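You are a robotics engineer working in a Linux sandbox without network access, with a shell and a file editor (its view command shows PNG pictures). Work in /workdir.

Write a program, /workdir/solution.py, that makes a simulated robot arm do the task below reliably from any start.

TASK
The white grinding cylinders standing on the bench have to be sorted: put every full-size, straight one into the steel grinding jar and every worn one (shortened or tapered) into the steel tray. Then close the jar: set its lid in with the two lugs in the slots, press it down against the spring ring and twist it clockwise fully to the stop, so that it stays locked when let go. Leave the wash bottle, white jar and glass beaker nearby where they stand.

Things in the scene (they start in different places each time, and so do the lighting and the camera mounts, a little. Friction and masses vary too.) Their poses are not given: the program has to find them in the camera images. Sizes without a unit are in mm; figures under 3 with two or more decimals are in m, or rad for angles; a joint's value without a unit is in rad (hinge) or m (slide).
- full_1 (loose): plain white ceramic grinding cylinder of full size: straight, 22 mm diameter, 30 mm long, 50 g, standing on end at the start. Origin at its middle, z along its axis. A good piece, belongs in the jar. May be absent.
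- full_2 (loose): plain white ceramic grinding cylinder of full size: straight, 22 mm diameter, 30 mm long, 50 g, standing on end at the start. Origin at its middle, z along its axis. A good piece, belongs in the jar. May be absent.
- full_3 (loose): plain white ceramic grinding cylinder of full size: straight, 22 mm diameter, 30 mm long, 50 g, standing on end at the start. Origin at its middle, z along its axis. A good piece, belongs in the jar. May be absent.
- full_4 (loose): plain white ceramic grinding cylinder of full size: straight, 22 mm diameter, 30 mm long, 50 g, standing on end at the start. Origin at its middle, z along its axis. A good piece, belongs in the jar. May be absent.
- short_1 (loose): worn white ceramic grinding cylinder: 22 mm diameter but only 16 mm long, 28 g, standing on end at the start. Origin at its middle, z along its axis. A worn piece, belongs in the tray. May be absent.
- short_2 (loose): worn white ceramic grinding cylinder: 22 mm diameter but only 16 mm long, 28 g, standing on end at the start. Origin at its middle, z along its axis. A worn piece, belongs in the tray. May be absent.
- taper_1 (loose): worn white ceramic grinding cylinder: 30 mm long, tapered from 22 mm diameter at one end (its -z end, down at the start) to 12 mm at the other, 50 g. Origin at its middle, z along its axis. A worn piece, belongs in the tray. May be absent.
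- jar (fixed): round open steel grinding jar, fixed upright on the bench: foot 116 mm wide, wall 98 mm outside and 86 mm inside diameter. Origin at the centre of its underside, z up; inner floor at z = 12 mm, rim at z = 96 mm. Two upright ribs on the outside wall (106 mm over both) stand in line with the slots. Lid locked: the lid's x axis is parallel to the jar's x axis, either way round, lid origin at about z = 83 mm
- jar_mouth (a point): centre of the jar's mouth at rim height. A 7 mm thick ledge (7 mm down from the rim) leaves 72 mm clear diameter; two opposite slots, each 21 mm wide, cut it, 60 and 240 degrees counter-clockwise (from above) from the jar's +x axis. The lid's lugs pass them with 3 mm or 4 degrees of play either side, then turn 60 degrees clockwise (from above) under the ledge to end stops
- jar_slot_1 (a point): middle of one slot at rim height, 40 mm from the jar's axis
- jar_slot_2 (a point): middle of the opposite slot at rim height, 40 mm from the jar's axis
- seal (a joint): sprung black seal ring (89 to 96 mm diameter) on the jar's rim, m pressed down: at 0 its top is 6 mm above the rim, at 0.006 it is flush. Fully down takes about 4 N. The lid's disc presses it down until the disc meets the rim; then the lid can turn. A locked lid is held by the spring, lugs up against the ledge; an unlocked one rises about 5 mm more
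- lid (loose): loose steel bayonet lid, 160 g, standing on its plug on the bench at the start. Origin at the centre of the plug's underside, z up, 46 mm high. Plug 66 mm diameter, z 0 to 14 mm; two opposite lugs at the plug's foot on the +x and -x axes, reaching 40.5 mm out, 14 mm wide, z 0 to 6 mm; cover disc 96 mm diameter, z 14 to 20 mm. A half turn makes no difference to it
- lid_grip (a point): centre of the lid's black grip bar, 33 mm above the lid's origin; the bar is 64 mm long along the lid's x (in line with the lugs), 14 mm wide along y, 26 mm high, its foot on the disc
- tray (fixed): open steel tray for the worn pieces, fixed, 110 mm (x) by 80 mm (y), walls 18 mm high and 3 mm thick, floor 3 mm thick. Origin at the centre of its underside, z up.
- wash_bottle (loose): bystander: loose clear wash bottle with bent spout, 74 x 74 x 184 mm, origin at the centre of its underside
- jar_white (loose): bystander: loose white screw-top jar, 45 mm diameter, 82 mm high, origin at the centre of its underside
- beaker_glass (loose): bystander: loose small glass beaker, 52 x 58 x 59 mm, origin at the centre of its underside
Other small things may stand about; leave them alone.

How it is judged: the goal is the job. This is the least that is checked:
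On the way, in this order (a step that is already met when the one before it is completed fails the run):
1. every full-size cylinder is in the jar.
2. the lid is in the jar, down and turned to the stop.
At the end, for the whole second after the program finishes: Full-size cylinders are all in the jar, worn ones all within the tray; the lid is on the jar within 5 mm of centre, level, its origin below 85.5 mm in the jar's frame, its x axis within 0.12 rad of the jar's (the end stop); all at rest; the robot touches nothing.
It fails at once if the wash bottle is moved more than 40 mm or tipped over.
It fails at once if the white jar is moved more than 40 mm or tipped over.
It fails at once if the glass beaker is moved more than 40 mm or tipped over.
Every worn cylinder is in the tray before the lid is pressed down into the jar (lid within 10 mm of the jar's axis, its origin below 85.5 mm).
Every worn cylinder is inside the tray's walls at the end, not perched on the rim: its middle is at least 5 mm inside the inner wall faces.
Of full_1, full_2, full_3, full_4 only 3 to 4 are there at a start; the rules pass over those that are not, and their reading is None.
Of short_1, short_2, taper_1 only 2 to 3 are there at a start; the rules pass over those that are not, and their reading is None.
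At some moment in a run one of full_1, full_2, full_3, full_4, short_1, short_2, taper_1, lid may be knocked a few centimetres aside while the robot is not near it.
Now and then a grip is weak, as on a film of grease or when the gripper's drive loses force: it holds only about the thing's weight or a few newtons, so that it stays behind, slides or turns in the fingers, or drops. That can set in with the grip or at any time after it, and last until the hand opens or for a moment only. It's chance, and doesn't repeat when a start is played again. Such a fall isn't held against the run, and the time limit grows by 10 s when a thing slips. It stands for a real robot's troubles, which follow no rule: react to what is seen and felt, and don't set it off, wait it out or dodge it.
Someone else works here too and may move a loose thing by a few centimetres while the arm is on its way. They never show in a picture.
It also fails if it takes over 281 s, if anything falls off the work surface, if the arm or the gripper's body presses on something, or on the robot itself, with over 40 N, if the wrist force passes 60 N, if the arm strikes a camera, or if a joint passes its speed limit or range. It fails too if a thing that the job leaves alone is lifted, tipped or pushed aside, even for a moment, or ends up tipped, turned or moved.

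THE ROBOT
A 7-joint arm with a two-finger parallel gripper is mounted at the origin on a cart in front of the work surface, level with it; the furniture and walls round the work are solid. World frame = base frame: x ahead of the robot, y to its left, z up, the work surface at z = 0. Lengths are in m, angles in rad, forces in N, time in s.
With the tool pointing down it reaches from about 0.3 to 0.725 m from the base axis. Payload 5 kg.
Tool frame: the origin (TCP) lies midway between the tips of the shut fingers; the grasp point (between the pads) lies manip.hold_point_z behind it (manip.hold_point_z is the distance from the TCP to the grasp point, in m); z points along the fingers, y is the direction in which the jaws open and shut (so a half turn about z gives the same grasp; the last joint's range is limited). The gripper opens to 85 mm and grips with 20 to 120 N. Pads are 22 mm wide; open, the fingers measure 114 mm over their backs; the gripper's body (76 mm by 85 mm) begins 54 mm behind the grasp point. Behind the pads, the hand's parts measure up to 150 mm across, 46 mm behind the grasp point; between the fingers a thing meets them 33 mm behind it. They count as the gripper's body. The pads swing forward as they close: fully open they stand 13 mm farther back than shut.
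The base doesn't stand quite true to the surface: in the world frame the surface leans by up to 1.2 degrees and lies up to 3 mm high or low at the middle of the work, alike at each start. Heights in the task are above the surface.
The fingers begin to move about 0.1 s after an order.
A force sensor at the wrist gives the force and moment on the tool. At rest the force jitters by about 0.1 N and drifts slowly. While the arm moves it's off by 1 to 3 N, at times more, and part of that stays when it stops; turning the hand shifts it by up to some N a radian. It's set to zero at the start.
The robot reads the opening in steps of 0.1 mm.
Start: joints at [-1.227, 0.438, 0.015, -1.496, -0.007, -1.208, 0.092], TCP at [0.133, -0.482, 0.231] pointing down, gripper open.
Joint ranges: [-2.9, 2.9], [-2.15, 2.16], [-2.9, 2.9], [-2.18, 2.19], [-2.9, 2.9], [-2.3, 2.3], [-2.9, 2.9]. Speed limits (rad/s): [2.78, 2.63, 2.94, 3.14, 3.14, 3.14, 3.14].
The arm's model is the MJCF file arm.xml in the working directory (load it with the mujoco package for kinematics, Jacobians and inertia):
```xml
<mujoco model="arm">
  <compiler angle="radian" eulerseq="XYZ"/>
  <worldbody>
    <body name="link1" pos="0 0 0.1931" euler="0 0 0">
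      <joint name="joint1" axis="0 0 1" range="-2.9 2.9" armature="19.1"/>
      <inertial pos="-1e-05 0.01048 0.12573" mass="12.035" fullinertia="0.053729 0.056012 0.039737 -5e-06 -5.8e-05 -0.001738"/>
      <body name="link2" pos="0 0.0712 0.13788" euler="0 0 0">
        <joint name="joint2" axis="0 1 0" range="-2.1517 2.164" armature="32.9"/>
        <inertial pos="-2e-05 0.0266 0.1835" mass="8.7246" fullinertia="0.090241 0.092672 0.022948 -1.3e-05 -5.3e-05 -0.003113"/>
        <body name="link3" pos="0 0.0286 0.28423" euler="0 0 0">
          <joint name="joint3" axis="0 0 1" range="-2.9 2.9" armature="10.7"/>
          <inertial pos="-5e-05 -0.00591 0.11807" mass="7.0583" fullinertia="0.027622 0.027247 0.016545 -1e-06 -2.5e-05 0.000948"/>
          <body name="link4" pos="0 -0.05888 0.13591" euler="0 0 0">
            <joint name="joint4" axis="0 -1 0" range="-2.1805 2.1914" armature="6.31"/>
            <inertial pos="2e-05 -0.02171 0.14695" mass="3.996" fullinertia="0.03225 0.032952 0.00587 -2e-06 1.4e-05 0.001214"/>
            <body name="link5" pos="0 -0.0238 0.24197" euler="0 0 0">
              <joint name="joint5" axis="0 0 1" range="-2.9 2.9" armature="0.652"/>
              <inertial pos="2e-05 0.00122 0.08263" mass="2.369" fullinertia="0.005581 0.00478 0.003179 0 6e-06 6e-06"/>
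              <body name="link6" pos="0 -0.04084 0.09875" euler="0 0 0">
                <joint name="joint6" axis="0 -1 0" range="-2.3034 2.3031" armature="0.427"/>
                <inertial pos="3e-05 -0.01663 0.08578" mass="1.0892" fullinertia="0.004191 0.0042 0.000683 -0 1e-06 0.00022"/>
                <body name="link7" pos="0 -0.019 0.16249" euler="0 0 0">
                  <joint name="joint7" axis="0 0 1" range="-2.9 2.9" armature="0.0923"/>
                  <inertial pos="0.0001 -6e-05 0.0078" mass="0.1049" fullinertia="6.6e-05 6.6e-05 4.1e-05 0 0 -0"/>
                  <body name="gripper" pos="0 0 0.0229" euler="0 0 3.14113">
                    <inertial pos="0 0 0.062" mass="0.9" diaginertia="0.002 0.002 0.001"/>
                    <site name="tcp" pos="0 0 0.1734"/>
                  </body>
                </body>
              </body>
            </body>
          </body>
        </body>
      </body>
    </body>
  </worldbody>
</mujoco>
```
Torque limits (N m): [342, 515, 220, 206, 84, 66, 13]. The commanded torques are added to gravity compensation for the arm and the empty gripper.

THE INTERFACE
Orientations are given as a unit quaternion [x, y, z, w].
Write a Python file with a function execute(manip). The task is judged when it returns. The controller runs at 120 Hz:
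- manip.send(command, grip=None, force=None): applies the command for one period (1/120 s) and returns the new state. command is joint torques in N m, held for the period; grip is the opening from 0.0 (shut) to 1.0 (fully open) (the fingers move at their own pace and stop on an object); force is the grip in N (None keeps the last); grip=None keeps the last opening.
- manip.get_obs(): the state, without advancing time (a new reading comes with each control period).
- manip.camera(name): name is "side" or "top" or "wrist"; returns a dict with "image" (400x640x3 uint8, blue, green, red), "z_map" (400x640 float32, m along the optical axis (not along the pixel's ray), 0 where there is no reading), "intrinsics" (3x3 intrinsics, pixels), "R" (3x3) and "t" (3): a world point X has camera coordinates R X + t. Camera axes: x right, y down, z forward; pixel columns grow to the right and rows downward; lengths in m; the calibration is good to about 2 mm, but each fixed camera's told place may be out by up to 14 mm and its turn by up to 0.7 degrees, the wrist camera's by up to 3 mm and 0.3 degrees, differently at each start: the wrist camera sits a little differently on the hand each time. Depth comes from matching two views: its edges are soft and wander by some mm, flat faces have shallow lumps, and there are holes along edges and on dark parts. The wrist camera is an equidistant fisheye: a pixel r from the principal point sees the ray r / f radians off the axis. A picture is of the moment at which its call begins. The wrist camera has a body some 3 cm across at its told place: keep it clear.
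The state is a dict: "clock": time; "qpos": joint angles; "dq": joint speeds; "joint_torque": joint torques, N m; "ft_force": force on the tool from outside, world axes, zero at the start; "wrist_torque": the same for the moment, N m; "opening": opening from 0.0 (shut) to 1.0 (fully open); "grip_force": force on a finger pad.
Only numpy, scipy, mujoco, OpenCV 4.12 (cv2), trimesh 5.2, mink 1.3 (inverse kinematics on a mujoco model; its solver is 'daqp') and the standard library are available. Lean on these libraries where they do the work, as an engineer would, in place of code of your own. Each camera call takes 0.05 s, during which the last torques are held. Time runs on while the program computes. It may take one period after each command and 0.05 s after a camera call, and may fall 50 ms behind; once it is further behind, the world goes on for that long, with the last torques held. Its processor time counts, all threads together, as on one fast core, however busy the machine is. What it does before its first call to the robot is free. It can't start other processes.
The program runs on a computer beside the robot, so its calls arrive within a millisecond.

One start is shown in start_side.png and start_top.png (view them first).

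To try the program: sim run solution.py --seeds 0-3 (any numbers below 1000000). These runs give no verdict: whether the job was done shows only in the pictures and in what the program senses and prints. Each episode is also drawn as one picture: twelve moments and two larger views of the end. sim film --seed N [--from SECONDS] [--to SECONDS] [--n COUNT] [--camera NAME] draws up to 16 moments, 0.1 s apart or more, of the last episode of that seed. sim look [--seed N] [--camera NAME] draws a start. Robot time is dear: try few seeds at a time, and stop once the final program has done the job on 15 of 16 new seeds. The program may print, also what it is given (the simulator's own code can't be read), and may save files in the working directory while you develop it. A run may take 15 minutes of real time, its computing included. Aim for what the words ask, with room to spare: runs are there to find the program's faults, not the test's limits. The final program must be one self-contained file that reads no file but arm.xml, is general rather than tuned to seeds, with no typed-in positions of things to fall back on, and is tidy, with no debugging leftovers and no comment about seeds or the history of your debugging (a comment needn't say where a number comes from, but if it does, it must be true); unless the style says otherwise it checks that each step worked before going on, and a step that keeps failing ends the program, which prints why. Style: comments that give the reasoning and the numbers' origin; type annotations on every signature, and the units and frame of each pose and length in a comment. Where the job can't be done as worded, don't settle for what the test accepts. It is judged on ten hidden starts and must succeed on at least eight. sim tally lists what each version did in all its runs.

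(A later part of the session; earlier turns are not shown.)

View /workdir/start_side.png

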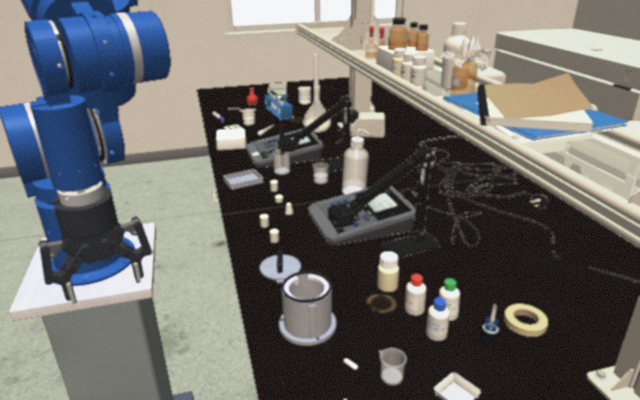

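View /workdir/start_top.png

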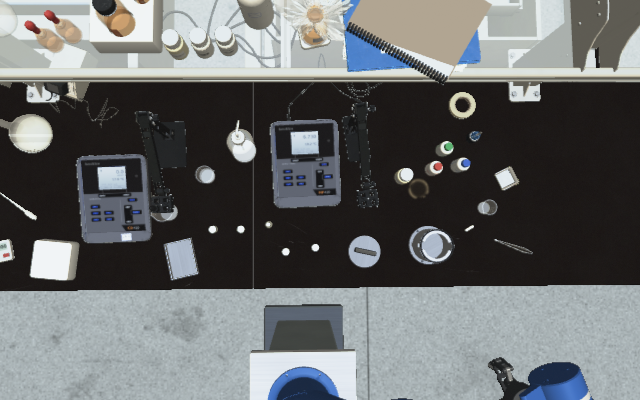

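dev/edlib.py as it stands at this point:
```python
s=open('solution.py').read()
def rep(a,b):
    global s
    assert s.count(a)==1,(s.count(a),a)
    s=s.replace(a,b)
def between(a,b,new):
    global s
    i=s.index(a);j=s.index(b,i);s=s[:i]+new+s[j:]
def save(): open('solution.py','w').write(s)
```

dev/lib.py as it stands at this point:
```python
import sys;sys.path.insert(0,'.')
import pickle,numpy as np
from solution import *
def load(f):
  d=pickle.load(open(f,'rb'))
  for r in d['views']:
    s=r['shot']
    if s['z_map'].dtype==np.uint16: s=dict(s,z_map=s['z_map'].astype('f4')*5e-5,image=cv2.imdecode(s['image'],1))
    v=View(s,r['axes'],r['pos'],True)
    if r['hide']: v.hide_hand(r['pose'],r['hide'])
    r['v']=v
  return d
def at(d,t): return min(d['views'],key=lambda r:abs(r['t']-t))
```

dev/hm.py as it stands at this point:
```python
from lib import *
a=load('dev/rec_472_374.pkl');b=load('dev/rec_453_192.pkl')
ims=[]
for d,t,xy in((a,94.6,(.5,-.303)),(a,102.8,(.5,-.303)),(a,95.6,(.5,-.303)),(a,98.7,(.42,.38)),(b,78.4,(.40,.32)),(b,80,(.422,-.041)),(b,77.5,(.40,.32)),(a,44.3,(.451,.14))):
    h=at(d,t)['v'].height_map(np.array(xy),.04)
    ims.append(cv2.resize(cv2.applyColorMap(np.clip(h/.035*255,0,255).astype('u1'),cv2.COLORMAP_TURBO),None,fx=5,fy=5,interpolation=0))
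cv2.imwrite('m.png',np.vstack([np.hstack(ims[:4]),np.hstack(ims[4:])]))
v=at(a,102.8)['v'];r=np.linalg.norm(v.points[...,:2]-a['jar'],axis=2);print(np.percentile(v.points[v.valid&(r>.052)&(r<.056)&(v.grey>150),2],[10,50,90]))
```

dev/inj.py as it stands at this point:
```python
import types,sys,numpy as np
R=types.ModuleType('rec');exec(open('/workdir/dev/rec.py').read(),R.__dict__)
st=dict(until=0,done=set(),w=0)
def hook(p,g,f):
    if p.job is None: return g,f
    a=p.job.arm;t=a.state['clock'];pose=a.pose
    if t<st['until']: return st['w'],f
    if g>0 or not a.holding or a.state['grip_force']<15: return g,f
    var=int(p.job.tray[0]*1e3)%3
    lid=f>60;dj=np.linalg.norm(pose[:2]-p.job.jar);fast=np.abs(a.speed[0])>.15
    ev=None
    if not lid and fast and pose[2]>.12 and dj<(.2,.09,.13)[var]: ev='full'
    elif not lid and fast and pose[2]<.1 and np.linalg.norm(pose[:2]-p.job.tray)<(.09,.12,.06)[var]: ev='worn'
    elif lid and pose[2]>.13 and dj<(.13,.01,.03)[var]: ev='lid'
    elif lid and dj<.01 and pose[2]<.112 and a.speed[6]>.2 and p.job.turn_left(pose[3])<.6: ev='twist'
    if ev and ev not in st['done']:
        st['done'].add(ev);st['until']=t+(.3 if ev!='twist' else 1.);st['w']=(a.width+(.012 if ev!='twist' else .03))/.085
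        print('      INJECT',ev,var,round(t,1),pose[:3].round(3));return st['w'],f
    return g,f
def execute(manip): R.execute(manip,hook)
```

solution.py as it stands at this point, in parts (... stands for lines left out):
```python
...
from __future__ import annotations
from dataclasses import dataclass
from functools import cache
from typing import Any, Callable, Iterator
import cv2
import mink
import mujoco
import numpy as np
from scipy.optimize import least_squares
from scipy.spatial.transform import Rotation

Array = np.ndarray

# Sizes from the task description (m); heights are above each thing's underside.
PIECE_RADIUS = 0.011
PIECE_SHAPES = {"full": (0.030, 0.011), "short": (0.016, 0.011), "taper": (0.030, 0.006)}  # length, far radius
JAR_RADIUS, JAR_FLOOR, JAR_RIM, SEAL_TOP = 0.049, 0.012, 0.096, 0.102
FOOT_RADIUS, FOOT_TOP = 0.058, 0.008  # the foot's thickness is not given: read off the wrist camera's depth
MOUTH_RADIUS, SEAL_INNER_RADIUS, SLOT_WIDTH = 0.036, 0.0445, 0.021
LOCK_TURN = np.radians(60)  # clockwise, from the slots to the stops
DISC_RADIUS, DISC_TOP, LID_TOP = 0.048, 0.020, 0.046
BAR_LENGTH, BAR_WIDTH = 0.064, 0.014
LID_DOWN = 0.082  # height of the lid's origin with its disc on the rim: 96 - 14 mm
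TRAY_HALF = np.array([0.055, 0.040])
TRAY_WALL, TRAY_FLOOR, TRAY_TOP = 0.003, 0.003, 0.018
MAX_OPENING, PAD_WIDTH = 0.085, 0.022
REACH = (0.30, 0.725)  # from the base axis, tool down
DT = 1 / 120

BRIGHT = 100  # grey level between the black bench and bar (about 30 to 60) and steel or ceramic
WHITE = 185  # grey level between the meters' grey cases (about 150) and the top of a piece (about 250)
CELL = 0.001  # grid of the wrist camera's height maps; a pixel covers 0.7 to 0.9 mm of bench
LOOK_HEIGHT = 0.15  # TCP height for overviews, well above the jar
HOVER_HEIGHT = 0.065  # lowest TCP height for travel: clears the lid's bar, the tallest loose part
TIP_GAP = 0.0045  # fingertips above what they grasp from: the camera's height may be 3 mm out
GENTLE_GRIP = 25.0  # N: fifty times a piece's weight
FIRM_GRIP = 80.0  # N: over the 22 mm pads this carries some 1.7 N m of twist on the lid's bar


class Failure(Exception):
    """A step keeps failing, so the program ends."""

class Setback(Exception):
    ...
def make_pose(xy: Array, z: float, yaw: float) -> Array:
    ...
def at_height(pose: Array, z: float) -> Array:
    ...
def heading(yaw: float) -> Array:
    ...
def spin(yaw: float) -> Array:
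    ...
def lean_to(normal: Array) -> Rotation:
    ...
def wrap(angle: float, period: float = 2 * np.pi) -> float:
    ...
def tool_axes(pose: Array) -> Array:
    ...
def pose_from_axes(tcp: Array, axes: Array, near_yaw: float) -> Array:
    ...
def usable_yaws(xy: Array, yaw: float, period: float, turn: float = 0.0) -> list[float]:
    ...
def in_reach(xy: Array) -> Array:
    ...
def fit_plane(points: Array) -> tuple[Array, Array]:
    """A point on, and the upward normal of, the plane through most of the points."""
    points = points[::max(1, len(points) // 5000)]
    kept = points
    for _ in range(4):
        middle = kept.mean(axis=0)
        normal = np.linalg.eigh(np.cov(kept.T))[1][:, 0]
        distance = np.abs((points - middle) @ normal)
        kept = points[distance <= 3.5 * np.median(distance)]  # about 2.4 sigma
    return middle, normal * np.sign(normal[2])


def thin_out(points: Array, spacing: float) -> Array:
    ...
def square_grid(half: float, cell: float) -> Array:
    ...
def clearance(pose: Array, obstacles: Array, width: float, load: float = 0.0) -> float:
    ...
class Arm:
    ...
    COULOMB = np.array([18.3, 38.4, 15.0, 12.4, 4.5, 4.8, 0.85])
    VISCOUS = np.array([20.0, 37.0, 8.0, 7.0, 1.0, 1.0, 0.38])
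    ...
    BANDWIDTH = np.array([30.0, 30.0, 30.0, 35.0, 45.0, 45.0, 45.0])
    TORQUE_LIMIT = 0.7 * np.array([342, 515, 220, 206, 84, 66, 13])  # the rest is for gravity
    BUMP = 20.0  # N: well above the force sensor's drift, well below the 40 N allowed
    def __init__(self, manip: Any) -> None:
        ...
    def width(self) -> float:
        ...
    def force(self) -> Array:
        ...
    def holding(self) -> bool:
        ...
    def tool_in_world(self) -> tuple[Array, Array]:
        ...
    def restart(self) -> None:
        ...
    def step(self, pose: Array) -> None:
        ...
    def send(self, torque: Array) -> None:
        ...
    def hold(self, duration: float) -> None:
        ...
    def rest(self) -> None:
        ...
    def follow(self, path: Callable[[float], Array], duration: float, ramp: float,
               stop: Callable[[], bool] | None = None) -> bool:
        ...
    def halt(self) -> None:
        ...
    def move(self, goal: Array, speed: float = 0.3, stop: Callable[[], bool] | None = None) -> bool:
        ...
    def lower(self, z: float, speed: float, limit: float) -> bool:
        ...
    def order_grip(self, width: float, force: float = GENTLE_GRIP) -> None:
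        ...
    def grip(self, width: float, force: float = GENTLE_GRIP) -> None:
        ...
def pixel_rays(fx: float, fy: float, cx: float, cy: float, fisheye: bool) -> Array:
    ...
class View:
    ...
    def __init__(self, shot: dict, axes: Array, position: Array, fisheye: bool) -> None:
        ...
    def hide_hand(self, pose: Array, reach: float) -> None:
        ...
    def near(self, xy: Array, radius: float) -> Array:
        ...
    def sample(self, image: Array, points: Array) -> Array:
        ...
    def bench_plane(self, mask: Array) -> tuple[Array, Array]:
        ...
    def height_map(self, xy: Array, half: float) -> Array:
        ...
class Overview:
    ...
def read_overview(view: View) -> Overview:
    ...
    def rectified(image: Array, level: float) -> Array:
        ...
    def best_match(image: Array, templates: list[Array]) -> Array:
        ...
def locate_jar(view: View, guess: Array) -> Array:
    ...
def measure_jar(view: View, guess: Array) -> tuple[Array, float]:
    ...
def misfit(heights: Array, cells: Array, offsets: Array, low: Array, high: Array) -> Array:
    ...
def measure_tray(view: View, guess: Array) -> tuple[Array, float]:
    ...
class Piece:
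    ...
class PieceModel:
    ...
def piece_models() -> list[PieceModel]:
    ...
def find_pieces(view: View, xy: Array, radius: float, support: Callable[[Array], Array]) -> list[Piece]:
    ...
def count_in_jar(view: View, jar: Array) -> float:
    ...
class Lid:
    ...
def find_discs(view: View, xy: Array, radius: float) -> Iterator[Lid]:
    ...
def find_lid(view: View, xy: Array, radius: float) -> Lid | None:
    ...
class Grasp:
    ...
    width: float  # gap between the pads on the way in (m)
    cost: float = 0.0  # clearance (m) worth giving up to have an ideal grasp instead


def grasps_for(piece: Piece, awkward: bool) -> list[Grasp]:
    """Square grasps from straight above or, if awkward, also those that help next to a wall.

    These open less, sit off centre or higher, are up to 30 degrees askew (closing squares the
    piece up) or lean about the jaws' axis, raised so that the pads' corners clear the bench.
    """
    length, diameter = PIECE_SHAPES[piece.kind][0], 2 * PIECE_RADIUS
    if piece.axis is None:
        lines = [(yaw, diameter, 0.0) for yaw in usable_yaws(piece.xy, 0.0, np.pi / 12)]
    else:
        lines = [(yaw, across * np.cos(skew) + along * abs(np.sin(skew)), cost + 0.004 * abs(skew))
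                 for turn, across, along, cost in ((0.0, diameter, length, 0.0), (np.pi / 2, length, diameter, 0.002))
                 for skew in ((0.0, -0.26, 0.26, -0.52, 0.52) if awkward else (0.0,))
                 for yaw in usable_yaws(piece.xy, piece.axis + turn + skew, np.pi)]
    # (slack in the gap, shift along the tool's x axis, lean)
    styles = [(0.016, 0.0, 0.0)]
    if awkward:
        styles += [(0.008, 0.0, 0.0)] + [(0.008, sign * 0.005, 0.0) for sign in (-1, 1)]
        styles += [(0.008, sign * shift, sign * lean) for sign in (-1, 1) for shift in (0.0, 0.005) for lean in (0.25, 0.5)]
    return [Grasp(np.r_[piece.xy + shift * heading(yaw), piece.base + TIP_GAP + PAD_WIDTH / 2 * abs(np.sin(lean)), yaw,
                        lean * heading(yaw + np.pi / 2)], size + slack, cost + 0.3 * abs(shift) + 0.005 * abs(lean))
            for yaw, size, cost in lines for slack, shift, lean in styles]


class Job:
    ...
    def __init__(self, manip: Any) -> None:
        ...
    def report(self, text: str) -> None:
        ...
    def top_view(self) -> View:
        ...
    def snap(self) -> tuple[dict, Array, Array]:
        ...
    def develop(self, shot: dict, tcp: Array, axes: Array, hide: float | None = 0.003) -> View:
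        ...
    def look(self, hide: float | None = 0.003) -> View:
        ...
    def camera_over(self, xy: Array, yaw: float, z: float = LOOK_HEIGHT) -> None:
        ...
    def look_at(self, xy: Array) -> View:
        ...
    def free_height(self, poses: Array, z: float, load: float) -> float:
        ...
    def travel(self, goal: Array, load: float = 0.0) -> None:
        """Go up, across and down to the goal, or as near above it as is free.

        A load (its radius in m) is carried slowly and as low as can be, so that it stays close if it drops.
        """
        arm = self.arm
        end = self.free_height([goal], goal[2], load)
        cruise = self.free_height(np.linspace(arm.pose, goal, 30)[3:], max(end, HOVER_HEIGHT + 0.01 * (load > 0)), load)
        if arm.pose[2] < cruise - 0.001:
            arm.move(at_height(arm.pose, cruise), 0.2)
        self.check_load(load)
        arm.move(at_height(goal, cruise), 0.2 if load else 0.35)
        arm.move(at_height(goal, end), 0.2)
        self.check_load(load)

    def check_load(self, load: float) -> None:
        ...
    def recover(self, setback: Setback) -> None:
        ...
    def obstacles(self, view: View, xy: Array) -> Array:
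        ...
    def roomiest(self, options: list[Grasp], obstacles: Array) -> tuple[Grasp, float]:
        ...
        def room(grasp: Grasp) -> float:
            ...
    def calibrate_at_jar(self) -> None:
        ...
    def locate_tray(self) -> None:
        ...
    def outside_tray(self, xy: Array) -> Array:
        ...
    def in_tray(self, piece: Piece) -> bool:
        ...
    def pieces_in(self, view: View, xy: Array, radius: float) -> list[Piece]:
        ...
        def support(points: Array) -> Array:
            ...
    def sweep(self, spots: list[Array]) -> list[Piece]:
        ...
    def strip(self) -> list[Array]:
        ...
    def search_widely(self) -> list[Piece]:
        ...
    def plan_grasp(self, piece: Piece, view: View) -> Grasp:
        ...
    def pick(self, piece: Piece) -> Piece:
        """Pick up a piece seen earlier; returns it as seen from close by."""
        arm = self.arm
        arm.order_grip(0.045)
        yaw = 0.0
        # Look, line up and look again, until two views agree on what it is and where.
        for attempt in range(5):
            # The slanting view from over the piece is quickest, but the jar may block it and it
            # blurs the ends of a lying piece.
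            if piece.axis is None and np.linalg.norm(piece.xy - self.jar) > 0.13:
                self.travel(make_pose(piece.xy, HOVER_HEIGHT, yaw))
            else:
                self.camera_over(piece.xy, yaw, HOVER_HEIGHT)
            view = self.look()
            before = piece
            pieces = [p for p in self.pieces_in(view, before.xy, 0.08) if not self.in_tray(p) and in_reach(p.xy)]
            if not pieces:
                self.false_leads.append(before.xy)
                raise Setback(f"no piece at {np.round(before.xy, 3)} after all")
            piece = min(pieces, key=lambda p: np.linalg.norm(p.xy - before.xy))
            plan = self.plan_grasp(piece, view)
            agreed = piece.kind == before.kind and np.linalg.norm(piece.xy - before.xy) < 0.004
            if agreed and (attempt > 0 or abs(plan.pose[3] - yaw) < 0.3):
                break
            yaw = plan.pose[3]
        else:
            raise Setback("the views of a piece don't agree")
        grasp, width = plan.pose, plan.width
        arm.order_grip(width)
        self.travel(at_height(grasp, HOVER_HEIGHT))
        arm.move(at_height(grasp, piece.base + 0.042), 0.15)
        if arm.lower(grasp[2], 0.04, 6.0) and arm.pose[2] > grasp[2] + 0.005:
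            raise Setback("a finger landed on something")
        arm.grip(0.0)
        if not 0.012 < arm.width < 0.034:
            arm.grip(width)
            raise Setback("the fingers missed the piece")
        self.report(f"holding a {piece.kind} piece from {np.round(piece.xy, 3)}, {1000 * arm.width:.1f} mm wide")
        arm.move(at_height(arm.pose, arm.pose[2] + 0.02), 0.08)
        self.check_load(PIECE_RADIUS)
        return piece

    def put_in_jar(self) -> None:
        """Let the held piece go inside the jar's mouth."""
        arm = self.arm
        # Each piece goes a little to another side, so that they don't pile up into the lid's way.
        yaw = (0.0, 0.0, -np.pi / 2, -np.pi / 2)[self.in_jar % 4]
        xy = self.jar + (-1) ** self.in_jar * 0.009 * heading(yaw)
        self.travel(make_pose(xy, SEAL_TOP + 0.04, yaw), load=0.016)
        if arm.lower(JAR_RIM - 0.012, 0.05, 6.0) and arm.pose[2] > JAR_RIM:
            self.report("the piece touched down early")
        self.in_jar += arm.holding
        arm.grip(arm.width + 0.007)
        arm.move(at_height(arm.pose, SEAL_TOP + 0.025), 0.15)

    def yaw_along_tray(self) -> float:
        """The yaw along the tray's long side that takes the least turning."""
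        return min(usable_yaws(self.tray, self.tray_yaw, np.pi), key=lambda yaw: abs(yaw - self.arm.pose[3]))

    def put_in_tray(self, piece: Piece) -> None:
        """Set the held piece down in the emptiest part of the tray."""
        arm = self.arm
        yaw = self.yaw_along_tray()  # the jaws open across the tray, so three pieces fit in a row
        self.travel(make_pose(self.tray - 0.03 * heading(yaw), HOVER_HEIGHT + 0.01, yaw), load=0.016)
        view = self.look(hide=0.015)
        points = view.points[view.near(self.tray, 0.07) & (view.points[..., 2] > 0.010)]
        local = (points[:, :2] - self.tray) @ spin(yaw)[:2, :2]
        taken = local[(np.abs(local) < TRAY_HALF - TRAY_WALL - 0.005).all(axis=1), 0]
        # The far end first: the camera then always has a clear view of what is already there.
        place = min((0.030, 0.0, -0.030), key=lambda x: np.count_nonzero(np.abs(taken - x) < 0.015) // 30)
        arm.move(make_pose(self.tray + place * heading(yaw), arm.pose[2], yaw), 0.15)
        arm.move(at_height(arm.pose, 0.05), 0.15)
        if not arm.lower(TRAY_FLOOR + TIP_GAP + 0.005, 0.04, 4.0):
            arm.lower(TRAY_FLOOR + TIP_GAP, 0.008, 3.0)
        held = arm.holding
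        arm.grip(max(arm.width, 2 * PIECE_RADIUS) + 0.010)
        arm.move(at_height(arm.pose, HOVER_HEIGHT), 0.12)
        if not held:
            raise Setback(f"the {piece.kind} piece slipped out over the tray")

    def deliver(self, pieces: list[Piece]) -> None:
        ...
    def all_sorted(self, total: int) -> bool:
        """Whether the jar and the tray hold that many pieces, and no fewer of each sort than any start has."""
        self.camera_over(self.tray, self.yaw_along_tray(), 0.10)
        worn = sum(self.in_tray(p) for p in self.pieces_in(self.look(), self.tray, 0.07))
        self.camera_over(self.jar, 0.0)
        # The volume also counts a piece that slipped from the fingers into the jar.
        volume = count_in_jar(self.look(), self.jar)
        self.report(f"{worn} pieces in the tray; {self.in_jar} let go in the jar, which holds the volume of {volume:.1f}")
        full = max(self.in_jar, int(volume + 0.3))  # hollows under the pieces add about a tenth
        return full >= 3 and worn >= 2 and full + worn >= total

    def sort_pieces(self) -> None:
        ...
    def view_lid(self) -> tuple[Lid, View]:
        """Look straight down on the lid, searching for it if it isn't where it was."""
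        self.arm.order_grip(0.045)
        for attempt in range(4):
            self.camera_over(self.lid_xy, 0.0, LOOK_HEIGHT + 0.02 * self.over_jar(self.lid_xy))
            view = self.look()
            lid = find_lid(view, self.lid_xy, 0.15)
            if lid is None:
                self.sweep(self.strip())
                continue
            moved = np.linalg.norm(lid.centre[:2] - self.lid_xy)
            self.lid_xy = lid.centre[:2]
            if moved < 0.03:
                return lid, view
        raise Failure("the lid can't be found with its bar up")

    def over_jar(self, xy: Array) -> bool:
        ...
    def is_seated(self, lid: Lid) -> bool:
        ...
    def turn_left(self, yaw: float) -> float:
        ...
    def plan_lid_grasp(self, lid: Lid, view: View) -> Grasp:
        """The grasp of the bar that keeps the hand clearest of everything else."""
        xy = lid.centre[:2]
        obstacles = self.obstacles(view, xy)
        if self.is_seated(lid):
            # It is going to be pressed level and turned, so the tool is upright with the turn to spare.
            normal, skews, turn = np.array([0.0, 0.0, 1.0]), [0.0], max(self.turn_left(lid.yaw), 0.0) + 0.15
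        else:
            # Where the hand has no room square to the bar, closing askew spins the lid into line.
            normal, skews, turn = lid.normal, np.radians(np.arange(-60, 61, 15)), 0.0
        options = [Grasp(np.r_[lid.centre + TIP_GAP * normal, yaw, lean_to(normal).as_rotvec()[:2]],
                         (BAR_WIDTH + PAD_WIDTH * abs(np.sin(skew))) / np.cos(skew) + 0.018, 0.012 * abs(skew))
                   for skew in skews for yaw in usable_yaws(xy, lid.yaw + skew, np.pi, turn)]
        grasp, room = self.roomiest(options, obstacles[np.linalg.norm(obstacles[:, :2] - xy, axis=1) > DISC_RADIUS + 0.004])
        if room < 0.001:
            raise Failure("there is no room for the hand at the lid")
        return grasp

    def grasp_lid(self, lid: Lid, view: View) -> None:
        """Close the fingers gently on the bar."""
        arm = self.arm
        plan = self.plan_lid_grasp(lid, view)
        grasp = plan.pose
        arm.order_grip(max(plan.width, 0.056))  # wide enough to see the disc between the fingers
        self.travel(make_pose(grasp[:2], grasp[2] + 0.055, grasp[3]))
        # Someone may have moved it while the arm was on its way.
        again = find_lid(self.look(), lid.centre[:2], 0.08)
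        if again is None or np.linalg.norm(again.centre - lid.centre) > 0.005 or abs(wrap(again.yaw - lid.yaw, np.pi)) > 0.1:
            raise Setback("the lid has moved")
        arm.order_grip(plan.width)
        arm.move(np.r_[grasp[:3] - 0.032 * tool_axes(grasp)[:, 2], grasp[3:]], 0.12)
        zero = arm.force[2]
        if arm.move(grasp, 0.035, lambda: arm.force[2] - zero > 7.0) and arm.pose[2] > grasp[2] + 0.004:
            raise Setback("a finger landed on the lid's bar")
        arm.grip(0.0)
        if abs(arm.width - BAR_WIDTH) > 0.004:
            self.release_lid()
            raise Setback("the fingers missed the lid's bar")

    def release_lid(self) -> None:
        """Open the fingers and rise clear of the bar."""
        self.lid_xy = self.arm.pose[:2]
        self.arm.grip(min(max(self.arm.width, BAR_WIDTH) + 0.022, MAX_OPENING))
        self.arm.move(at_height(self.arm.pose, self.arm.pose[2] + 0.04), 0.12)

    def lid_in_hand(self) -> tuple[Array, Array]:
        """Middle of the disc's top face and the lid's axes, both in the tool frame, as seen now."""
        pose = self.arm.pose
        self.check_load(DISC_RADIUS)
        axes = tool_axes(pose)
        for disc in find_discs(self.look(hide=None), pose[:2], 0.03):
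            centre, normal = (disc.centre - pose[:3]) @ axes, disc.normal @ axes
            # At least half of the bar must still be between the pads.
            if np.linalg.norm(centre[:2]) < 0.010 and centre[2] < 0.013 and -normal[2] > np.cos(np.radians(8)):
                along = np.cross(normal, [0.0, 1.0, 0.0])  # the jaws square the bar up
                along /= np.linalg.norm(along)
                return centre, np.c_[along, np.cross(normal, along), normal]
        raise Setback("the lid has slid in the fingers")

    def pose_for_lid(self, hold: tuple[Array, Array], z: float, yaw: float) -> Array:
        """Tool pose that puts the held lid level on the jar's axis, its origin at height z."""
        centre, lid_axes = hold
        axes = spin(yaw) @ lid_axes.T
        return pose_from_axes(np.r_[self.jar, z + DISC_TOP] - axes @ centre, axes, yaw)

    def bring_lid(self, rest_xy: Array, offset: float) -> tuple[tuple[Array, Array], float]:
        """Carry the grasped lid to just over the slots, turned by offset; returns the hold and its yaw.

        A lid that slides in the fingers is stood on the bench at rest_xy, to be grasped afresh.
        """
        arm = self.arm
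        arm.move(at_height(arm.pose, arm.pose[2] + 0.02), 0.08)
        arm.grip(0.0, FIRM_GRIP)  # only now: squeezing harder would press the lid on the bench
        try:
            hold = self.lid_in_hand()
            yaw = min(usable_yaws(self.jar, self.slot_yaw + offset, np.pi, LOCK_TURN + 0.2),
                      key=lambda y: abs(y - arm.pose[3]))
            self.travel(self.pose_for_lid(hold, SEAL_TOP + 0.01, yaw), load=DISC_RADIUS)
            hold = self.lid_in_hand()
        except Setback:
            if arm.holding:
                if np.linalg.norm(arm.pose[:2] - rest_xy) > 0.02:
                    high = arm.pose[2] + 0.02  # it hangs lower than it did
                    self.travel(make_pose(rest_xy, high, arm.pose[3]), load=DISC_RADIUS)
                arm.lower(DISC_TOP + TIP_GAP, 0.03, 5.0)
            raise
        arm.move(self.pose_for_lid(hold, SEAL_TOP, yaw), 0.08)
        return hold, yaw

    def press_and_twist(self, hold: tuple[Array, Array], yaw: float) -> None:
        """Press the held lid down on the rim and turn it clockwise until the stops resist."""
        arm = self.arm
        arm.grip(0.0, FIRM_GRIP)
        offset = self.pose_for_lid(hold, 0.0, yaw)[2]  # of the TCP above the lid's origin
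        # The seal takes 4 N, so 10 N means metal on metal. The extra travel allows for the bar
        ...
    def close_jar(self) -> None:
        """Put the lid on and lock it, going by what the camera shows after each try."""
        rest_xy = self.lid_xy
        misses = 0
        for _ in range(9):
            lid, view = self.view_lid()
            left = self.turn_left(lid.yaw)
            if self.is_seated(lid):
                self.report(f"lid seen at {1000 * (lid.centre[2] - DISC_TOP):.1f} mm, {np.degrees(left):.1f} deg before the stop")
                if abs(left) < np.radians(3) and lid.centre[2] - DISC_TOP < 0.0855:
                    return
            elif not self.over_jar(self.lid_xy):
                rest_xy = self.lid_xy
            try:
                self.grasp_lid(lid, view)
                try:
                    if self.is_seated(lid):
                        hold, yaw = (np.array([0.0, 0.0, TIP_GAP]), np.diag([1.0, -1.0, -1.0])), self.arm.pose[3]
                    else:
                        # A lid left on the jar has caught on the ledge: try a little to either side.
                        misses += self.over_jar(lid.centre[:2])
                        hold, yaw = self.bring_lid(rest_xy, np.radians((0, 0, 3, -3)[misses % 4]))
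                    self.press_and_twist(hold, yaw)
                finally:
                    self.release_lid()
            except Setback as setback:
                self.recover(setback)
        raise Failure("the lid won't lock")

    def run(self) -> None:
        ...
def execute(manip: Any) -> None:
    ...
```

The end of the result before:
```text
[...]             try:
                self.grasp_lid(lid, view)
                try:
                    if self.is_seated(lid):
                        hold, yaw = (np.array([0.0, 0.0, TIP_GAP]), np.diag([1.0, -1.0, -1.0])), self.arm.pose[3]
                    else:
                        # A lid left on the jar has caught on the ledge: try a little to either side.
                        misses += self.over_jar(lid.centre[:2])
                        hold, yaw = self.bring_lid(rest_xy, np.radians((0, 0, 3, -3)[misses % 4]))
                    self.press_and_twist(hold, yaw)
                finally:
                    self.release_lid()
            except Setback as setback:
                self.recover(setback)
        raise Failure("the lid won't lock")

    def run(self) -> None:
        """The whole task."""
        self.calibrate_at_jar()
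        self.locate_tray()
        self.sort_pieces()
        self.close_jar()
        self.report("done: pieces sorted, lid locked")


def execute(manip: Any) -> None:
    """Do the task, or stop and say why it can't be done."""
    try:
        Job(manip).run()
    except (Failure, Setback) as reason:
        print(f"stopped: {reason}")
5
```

```bash
cd /workdir; cat > dev/ed9.py <<'E'
from edlib import *
import edlib
between('''    def put_in_tray(''','''        arm.move(at_height(arm.pose, 0.05), 0.15)''','''    def put_in_tray(self, piece: Piece) -> None:
        """Set the held piece down on a free part of the tray's floor."""
        arm = self.arm
        yaw = self.yaw_along_tray()  # the jaws open across the tray, so three pieces fit in a row
        # From over the near end the camera sees the whole floor past the held piece.
        self.travel(make_pose(self.tray - 0.03 * heading(yaw), HOVER_HEIGHT + 0.01, yaw), load=PIECE_LOAD)
        obstacles = self.obstacles(self.look(hide=0.015), self.tray)
        gap = max(arm.width, 2 * PIECE_RADIUS) + 0.010
        places = [make_pose(self.tray + spin(yaw)[:2, :2] @ [x, y], TRAY_FLOOR + TIP_GAP, yaw)
                  for x in np.linspace(0.033, -0.033, 23) for y in (0.0, 0.008, -0.008)]
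        # The first place with 5 mm all round, which packs them from the far end; else the roomiest.
        place = max(places, key=lambda pose: min(clearance(pose, obstacles, gap, PIECE_RADIUS), 0.005))
        arm.move(at_height(place, arm.pose[2]), 0.15)
''')
rep("arm.grip(max(arm.width, 2 * PIECE_RADIUS) + 0.010)","arm.grip(gap)")
rep("load=0.016","load=PIECE_LOAD")
rep("GENTLE_GRIP = 25.0","PIECE_LOAD = 0.016  # radius to keep clear round a carried piece, which may be held lying\nGENTLE_GRIP = 25.0")
rep("self.check_load(PIECE_RADIUS)","self.check_load(PIECE_LOAD)")
rep('''        if arm.lower(JAR_RIM - 0.012, 0.05, 6.0) and arm.pose[2] > JAR_RIM:
            self.report("the piece touched down early")
''','''        arm.lower(JAR_RIM - 0.012, 0.05, 6.0)  # only the narrow fingertips pass the ledge
''')
rep("int(volume + 0.3)","int(volume + 0.2)")
rep('''            self.travel(self.pose_for_lid(hold, SEAL_TOP + 0.01, yaw), load=DISC_RADIUS)
''','''            # High enough for a lid that slides to the very fingertips on the way to pass over the seal.
            self.travel(self.pose_for_lid(hold, SEAL_TOP + LID_TOP - DISC_TOP, yaw), load=DISC_RADIUS)
''')
rep("for attempt in range(4):\n            self.camera_over(self.lid_xy","for _ in range(4):\n            self.camera_over(self.lid_xy")
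rep("sit off centre or higher, are","sit off centre, are")
rep("Array = np.ndarray\n","Array = np.ndarray\nHold = tuple[Array, Array]  # middle of the held lid's disc top (m) and the lid's axes, in the tool frame\n")
rep('''    def lid_in_hand(self) -> tuple[Array, Array]:
        """Middle of the disc's top face and the lid's axes, both in the tool frame, as seen now."""''','''    def lid_in_hand(self) -> Hold:
        """See how the lid sits in the fingers."""''')
edlib.s=edlib.s.replace("hold: tuple[Array, Array]","hold: Hold").replace("tuple[tuple[Array, Array], float]","tuple[Hold, float]")
rep('''        styles += [(0.008, sign * shift, sign * lean) for sign in (-1, 1) for shift in (0.0, 0.005) for lean in (0.25, 0.5)]''','''        styles += [(0.008, sign * shift, sign * lean)
                   for sign in (-1, 1) for shift in (0.0, 0.005) for lean in (0.25, 0.5)]''')
rep('''        self.report(f"{worn} pieces in the tray; {self.in_jar} let go in the jar, which holds the volume of {volume:.1f}")''','''        self.report(f"{worn} pieces in the tray; {self.in_jar} let go in the jar, {volume:.1f} there by volume")''')
rep('''        grasp, room = self.roomiest(options, obstacles[np.linalg.norm(obstacles[:, :2] - xy, axis=1) > DISC_RADIUS + 0.004])''','''        others = obstacles[np.linalg.norm(obstacles[:, :2] - xy, axis=1) > DISC_RADIUS + 0.004]
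        grasp, room = self.roomiest(options, others)''')
rep('''        if again is None or np.linalg.norm(again.centre - lid.centre) > 0.005 or abs(wrap(again.yaw - lid.yaw, np.pi)) > 0.1:''','''        if (again is None or np.linalg.norm(again.centre - lid.centre) > 0.005
                or abs(wrap(again.yaw - lid.yaw, np.pi)) > 0.1):''')
between('''            left = self.turn_left(lid.yaw)
            if self.is_seated(lid):''','''                    return
            elif''','''            if self.is_seated(lid):
                z, left = lid.centre[2] - DISC_TOP, np.degrees(self.turn_left(lid.yaw))
                self.report(f"lid seen at {1000 * z:.1f} mm, {left:.1f} deg before the stop")
                # Locked, it stays 1 mm above the rim; unlocked, the seal lifts it 5 mm more.
                if abs(left) < 3.0 and z < LID_DOWN + 0.003:
''')
rep('''cruise = self.free_height(np.linspace(arm.pose, goal, 30)[3:], max(end, HOVER_HEIGHT + 0.01 * (load > 0)), load)''','''lowest = max(end, HOVER_HEIGHT + (0.01 if load else 0.0))
        cruise = self.free_height(np.linspace(arm.pose, goal, 30)[3:], lowest, load)''')
edlib.save()
E
python dev/ed9.py; awk 'length>120' solution.py; python - <<'E'
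import sys;sys.path.insert(0,'dev')
from lib import *
import types
d=load('dev/rec_472_374.pkl');r=at(d,146.9);l=find_lid(r['v'],r['pos'][:2],.15)
j=Job.__new__(Job);j.jar=d['jar'];j.tray=d['tray'];j.tray_yaw=d['tray_yaw'];j.fixed=d['tall'];j.arm=types.SimpleNamespace(pose=np.zeros(6));j.slot_yaw=d['slot']
print(l,j.plan_lid_grasp(l,r['v']))
E
sed -i "s/var=int(p.job.tray\[0\]\*1e3)%3/var=int(p.job.jar[0]*1e2+1)%3/" dev/inj.py; time sim run dev/inj.py --seeds 1,5,6,7
```

```text
Lid(centre=array([ 0.45927322, -0.27187095,  0.01991739]), normal=array([1.02673355e-04, 1.63301866e-03, 9.99998661e-01]), yaw=np.float64(-2.6372622534003005)) Grasp(pose=array([ 4.59273680e-01, -2.71863604e-01,  2.44173880e-02,  1.55152795e+00,
       -1.63301939e-03,  1.02673400e-04]), width=np.float64(0.08410511776651529), cost=np.float64(0.012566370614359171))
seed 1: ran (163.08 s, 0.72 s of it while the program computed)
  peaks (forces smoothed over 0.04 s; joint_speed as a share of its limit): {'wrist_N': 16.71, 'joint_speed': 0.6}; upsets: ['short_1 knocked at 41.4 s']
  printed:
       5.5 s  jar at [ 0.4725 -0.3744], slots at 38.8 deg
       8.4 s  tray at [0.412 0.368], heading 174 deg
      11.3 s  found: taper, short, full, short, full, full, full
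      15.9 s  holding a full piece from [0.461 0.227], 21.0 mm wide
          INJECT full 0 19.7 [ 0.475 -0.175  0.142]
      21.0 s  setback: it slipped out of the fingers
      27.1 s  holding a short piece from [0.531 0.259], 20.3 mm wide
          INJECT worn 0 29.0 [0.472 0.303 0.075]
      29.8 s  setback: it slipped out of the fingers
      34.2 s  holding a full piece from [0.536 0.183], 21.0 mm wide
      47.5 s  holding a taper piece from [0.451 0.14 ], 17.4 mm wide
      60.8 s  holding a short piece from [0.502 0.156], 20.4 mm wide
      61.5 s  setback: it slipped out of the fingers
      66.3 s  holding a full piece from [0.454 0.05 ], 21.0 mm wide
      78.4 s  holding a full piece from [ 0.462 -0.033], 21.0 mm wide
      96.5 s  holding a short piece from [0.503 0.156], 20.3 mm wide
     110.0 s  holding a full piece from [ 0.48  -0.238], 20.7 mm wide
     126.8 s  3 pieces in the tray; 4 let go in the jar, 4.4 there by volume
          INJECT lid 0 133.8 [ 0.449 -0.248  0.153]
     136.0 s  setback: it slipped out of the fingers
     148.5 s  lid pressed to 82.1 mm with 12.5 N
          INJECT twist 0 149.9 [ 0.472 -0.375  0.107]
     150.2 s  twist met resistance 31.5 deg before the expected stop
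     152.8 s  lid seen at 83.0 mm, 32.4 deg before the stop
     157.0 s  lid pressed to 82.4 mm with 13.9 N
     159.0 s  twist met resistance -1.4 deg before the expected stop
     161.6 s  lid seen at 83.1 mm, -0.2 deg before the stop
     161.6 s  done: pieces sorted, lid locked
    /workdir/dev/rec_472_374.pkl mount [0.0019 0.0014 0.    ] bench [-4.0e-04 -6.7e-03  1.0e+00] [-0.     -0.      0.0032] topshift [ 0.008 -0.02 ]
seed 5: ran (154.87 s, 0.89 s of it while the program computed)
  peaks (forces smoothed over 0.04 s; joint_speed as a share of its limit): {'wrist_N': 15.4, 'joint_speed': 0.58}; upsets: ['taper_1 knocked at 57.9 s']
  printed:
       5.5 s  jar at [ 0.4621 -0.3755], slots at -17.0 deg
       8.3 s  tray at [0.454 0.365], heading 179 deg
      10.4 s  found: taper, short, full, short, full, full, full
      14.2 s  holding a short piece from [0.527 0.253], 20.4 mm wide
          INJECT worn 2 16.1 [0.475 0.31  0.075]
      16.8 s  setback: it slipped out of the fingers
      20.8 s  holding a full piece from [0.464 0.22 ], 21.0 mm wide
          INJECT full 2 25.0 [ 0.47  -0.247  0.142]
      25.9 s  setback: it slipped out of the fingers
      31.8 s  holding a taper piece from [0.53  0.174], 18.0 mm wide
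      44.0 s  holding a full piece from [0.452 0.148], 21.0 mm wide
      57.0 s  holding a full piece from [0.521 0.104], 21.0 mm wide
      69.7 s  holding a short piece from [0.455 0.059], 20.4 mm wide
      82.8 s  holding a full piece from [ 0.466 -0.021], 21.1 mm wide
     105.3 s  holding a full piece from [ 0.464 -0.301], 20.4 mm wide
     123.2 s  3 pieces in the tray; 4 let go in the jar, 4.3 there by volume
          INJECT lid 2 130.7 [ 0.459 -0.346  0.153]
     133.1 s  setback: it slipped out of the fingers
     133.9 s  lid seen at 88.0 mm, 59.6 deg before the stop
     139.5 s  lid pressed to 82.4 mm with 11.5 N
          INJECT twist 2 140.9 [ 0.462 -0.377  0.107]
     141.2 s  twist met resistance 31.5 deg before the expected stop
     144.0 s  lid seen at 83.0 mm, 32.8 deg before the stop
     148.3 s  lid pressed to 82.4 mm with 13.3 N
     150.3 s  twist met resistance -1.0 deg before the expected stop
     153.5 s  lid seen at 83.0 mm, -0.8 deg before the stop
     153.5 s  done: pieces sorted, lid locked
    /workdir/dev/rec_462_375.pkl mount [-0.0011 -0.0013  0.    ] bench [-4.0e-04 -6.6e-03  1.0e+00] [-0.     -0.      0.0015] topshift [ 0.006 -0.003]
seed 6: ran (123.28 s, 1.16 s of it while the program computed)
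  peaks (forces smoothed over 0.04 s; joint_speed as a share of its limit): {'wrist_N': 23.92, 'joint_speed': 0.61}; upsets: ['full_1 knocked at 25.3 s']
  printed:
       6.0 s  jar at [ 0.4389 -0.1964], slots at 14.8 deg
       9.0 s  tray at [0.416 0.347], heading 164 deg
      11.1 s  found: full, short, taper, full, full, full, short
      15.7 s  holding a taper piece from [0.525 0.267], 17.2 mm wide
          INJECT worn 2 17.6 [0.46  0.308 0.075]
      18.3 s  setback: it slipped out of the fingers
      22.4 s  holding a full piece from [0.456 0.217], 21.0 mm wide
          INJECT full 2 25.6 [ 0.45  -0.068  0.142]
      26.5 s  setback: it slipped out of the fingers
      31.9 s  holding a full piece from [0.538 0.178], 21.0 mm wide
      44.7 s  holding a full piece from [0.461 0.196], 21.0 mm wide
      55.8 s  holding a short piece from [0.529 0.101], 20.3 mm wide
      68.6 s  holding a full piece from [0.449 0.062], 21.0 mm wide
      80.0 s  holding a short piece from [ 0.464 -0.025], 20.3 mm wide
      99.0 s  holding a full piece from [ 0.538 -0.032], 20.9 mm wide
     114.6 s  1 pieces in the tray; 4 let go in the jar, 4.4 there by volume
    Traceback (most recent call last):
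      File "<string>", line 19, in execute
      File "solution.py", line 1261, in run
        self.sort_pieces()
        ~~~~~~~~~~~~~~~~^^
      File "solution.py", line 1073, in sort_pieces
        if self.all_sorted(total):
           ~~~~~~~~~~~~~~~^^^^^^^
      File "solution.py", line 1048, in all_sorted
        self.camera_over(self.tray, self.yaw_along_tray(), 0.10)
        ~~~~~~~~~~~~~~~~^^^^^^^^^^^^^^^^^^^^^^^^^^^^^^^^^^^^^^^^
      File "solution.py", line 754, in camera_over
        self.travel(make_pose(tcp * np.clip(radius, REACH[0] + 0.04, REACH[1] - 0.04) / radius, z, yaw))
        ~~~~~~~~~~~^^^^^^^^^^^^^^^^^^^^^^^^^^^^^^^^^^^^^^^^^^^^^^^^^^^^^^^^^^^^^^^^^^^^^^^^^^^^^^^^^^^^^
      File "solution.py", line 783, in travel
        arm.move(at_height(goal, cruise), 0.2 if load else 0.35)
        ~~~~~~~~^^^^^^^^^^^^^^^^^^^^^^^^^^^^^^^^^^^^^^^^^^^^^^^^
      File "solution.py", line 300, in move
        return self.follow(lambda s: start + s * change, duration, 0.3, stop)
               ~~~~~~~~~~~^^^^^^^^^^^^^^^^^^^^^^^^^^^^^^^^^^^^^^^^^^^^^^^^^^^
      File "solution.py", line 281, in follow
        raise Setback("the hand met something unexpected")
    sol.Setback: the hand met something unexpected
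    
    /workdir/dev/rec_438_196.pkl mount [ 0.0007 -0.0015  0.    ] bench [-3.0e-04 -6.5e-03  1.0e+00] [-0.     -0.      0.0038] topshift [-0.002  0.002]
seed 7: ran (188.47 s, 1.02 s of it while the program computed)
  peaks (forces smoothed over 0.04 s; joint_speed as a share of its limit): {'wrist_N': 9.35, 'joint_speed': 0.61}; upsets: ['full_4 knocked at 40.9 s']
  printed:
       5.9 s  jar at [ 0.472  -0.3631], slots at -38.2 deg
       9.4 s  tray at [0.431 0.354], heading 172 deg
      11.3 s  found: short, full, full, full, taper
      15.6 s  holding a full piece from [0.521 0.266], 21.0 mm wide
          INJECT full 0 19.5 [ 0.493 -0.164  0.142]
      20.8 s  setback: it slipped out of the fingers
      26.1 s  holding a short piece from [0.456 0.223], 20.3 mm wide
          INJECT worn 0 27.8 [0.439 0.265 0.075]
      28.6 s  setback: it slipped out of the fingers
      32.8 s  holding a full piece from [0.525 0.183], 21.0 mm wide
      45.9 s  holding a full piece from [0.531 0.1  ], 21.0 mm wide
      58.5 s  holding a taper piece from [0.462 0.057], 17.2 mm wide
      80.6 s  holding a short piece from [0.441 0.168], 20.5 mm wide
      98.0 s  holding a full piece from [ 0.566 -0.287], 29.7 mm wide
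     114.7 s  2 pieces in the tray; 3 let go in the jar, 3.2 there by volume
          INJECT lid 0 122.1 [ 0.448 -0.237  0.153]
     124.2 s  setback: it slipped out of the fingers
     131.7 s  setback: the fingers missed the lid's bar
     139.6 s  setback: the fingers missed the lid's bar
     147.5 s  setback: the fingers missed the lid's bar
     155.4 s  setback: the fingers missed the lid's bar
     163.4 s  setback: the fingers missed the lid's bar
     171.2 s  setback: the fingers missed the lid's bar
     179.1 s  setback: the fingers missed the lid's bar
     187.1 s  setback: the fingers missed the lid's bar
    Traceback (most recent call last):
      File "<string>", line 19, in execute
      File "solution.py", line 1262, in run
        self.close_jar()
        ~~~~~~~~~~~~~~^^
      File "solution.py", line 1255, in close_jar
        raise Failure("the lid won't lock")
    sol.Failure: the lid won't lock
    
    /workdir/dev/rec_472_363.pkl mount [ 0.0006  0.0006 -0.    ] bench [-3.0e-04 -6.7e-03  1.0e+00] [-0.     -0.      0.0039] topshift [-0.005 -0.   ]
seed 1 drawn, picture: /workdir/pics/film_20_1.png
seed 5 drawn, picture: /workdir/pics/film_20_5.png
seed 6 drawn, picture: /workdir/pics/film_20_6.png
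seed 7 drawn, picture: /workdir/pics/film_20_7.png
4 run

real	5m23.843s
user	0m0.043s
sys	0m0.004s
```

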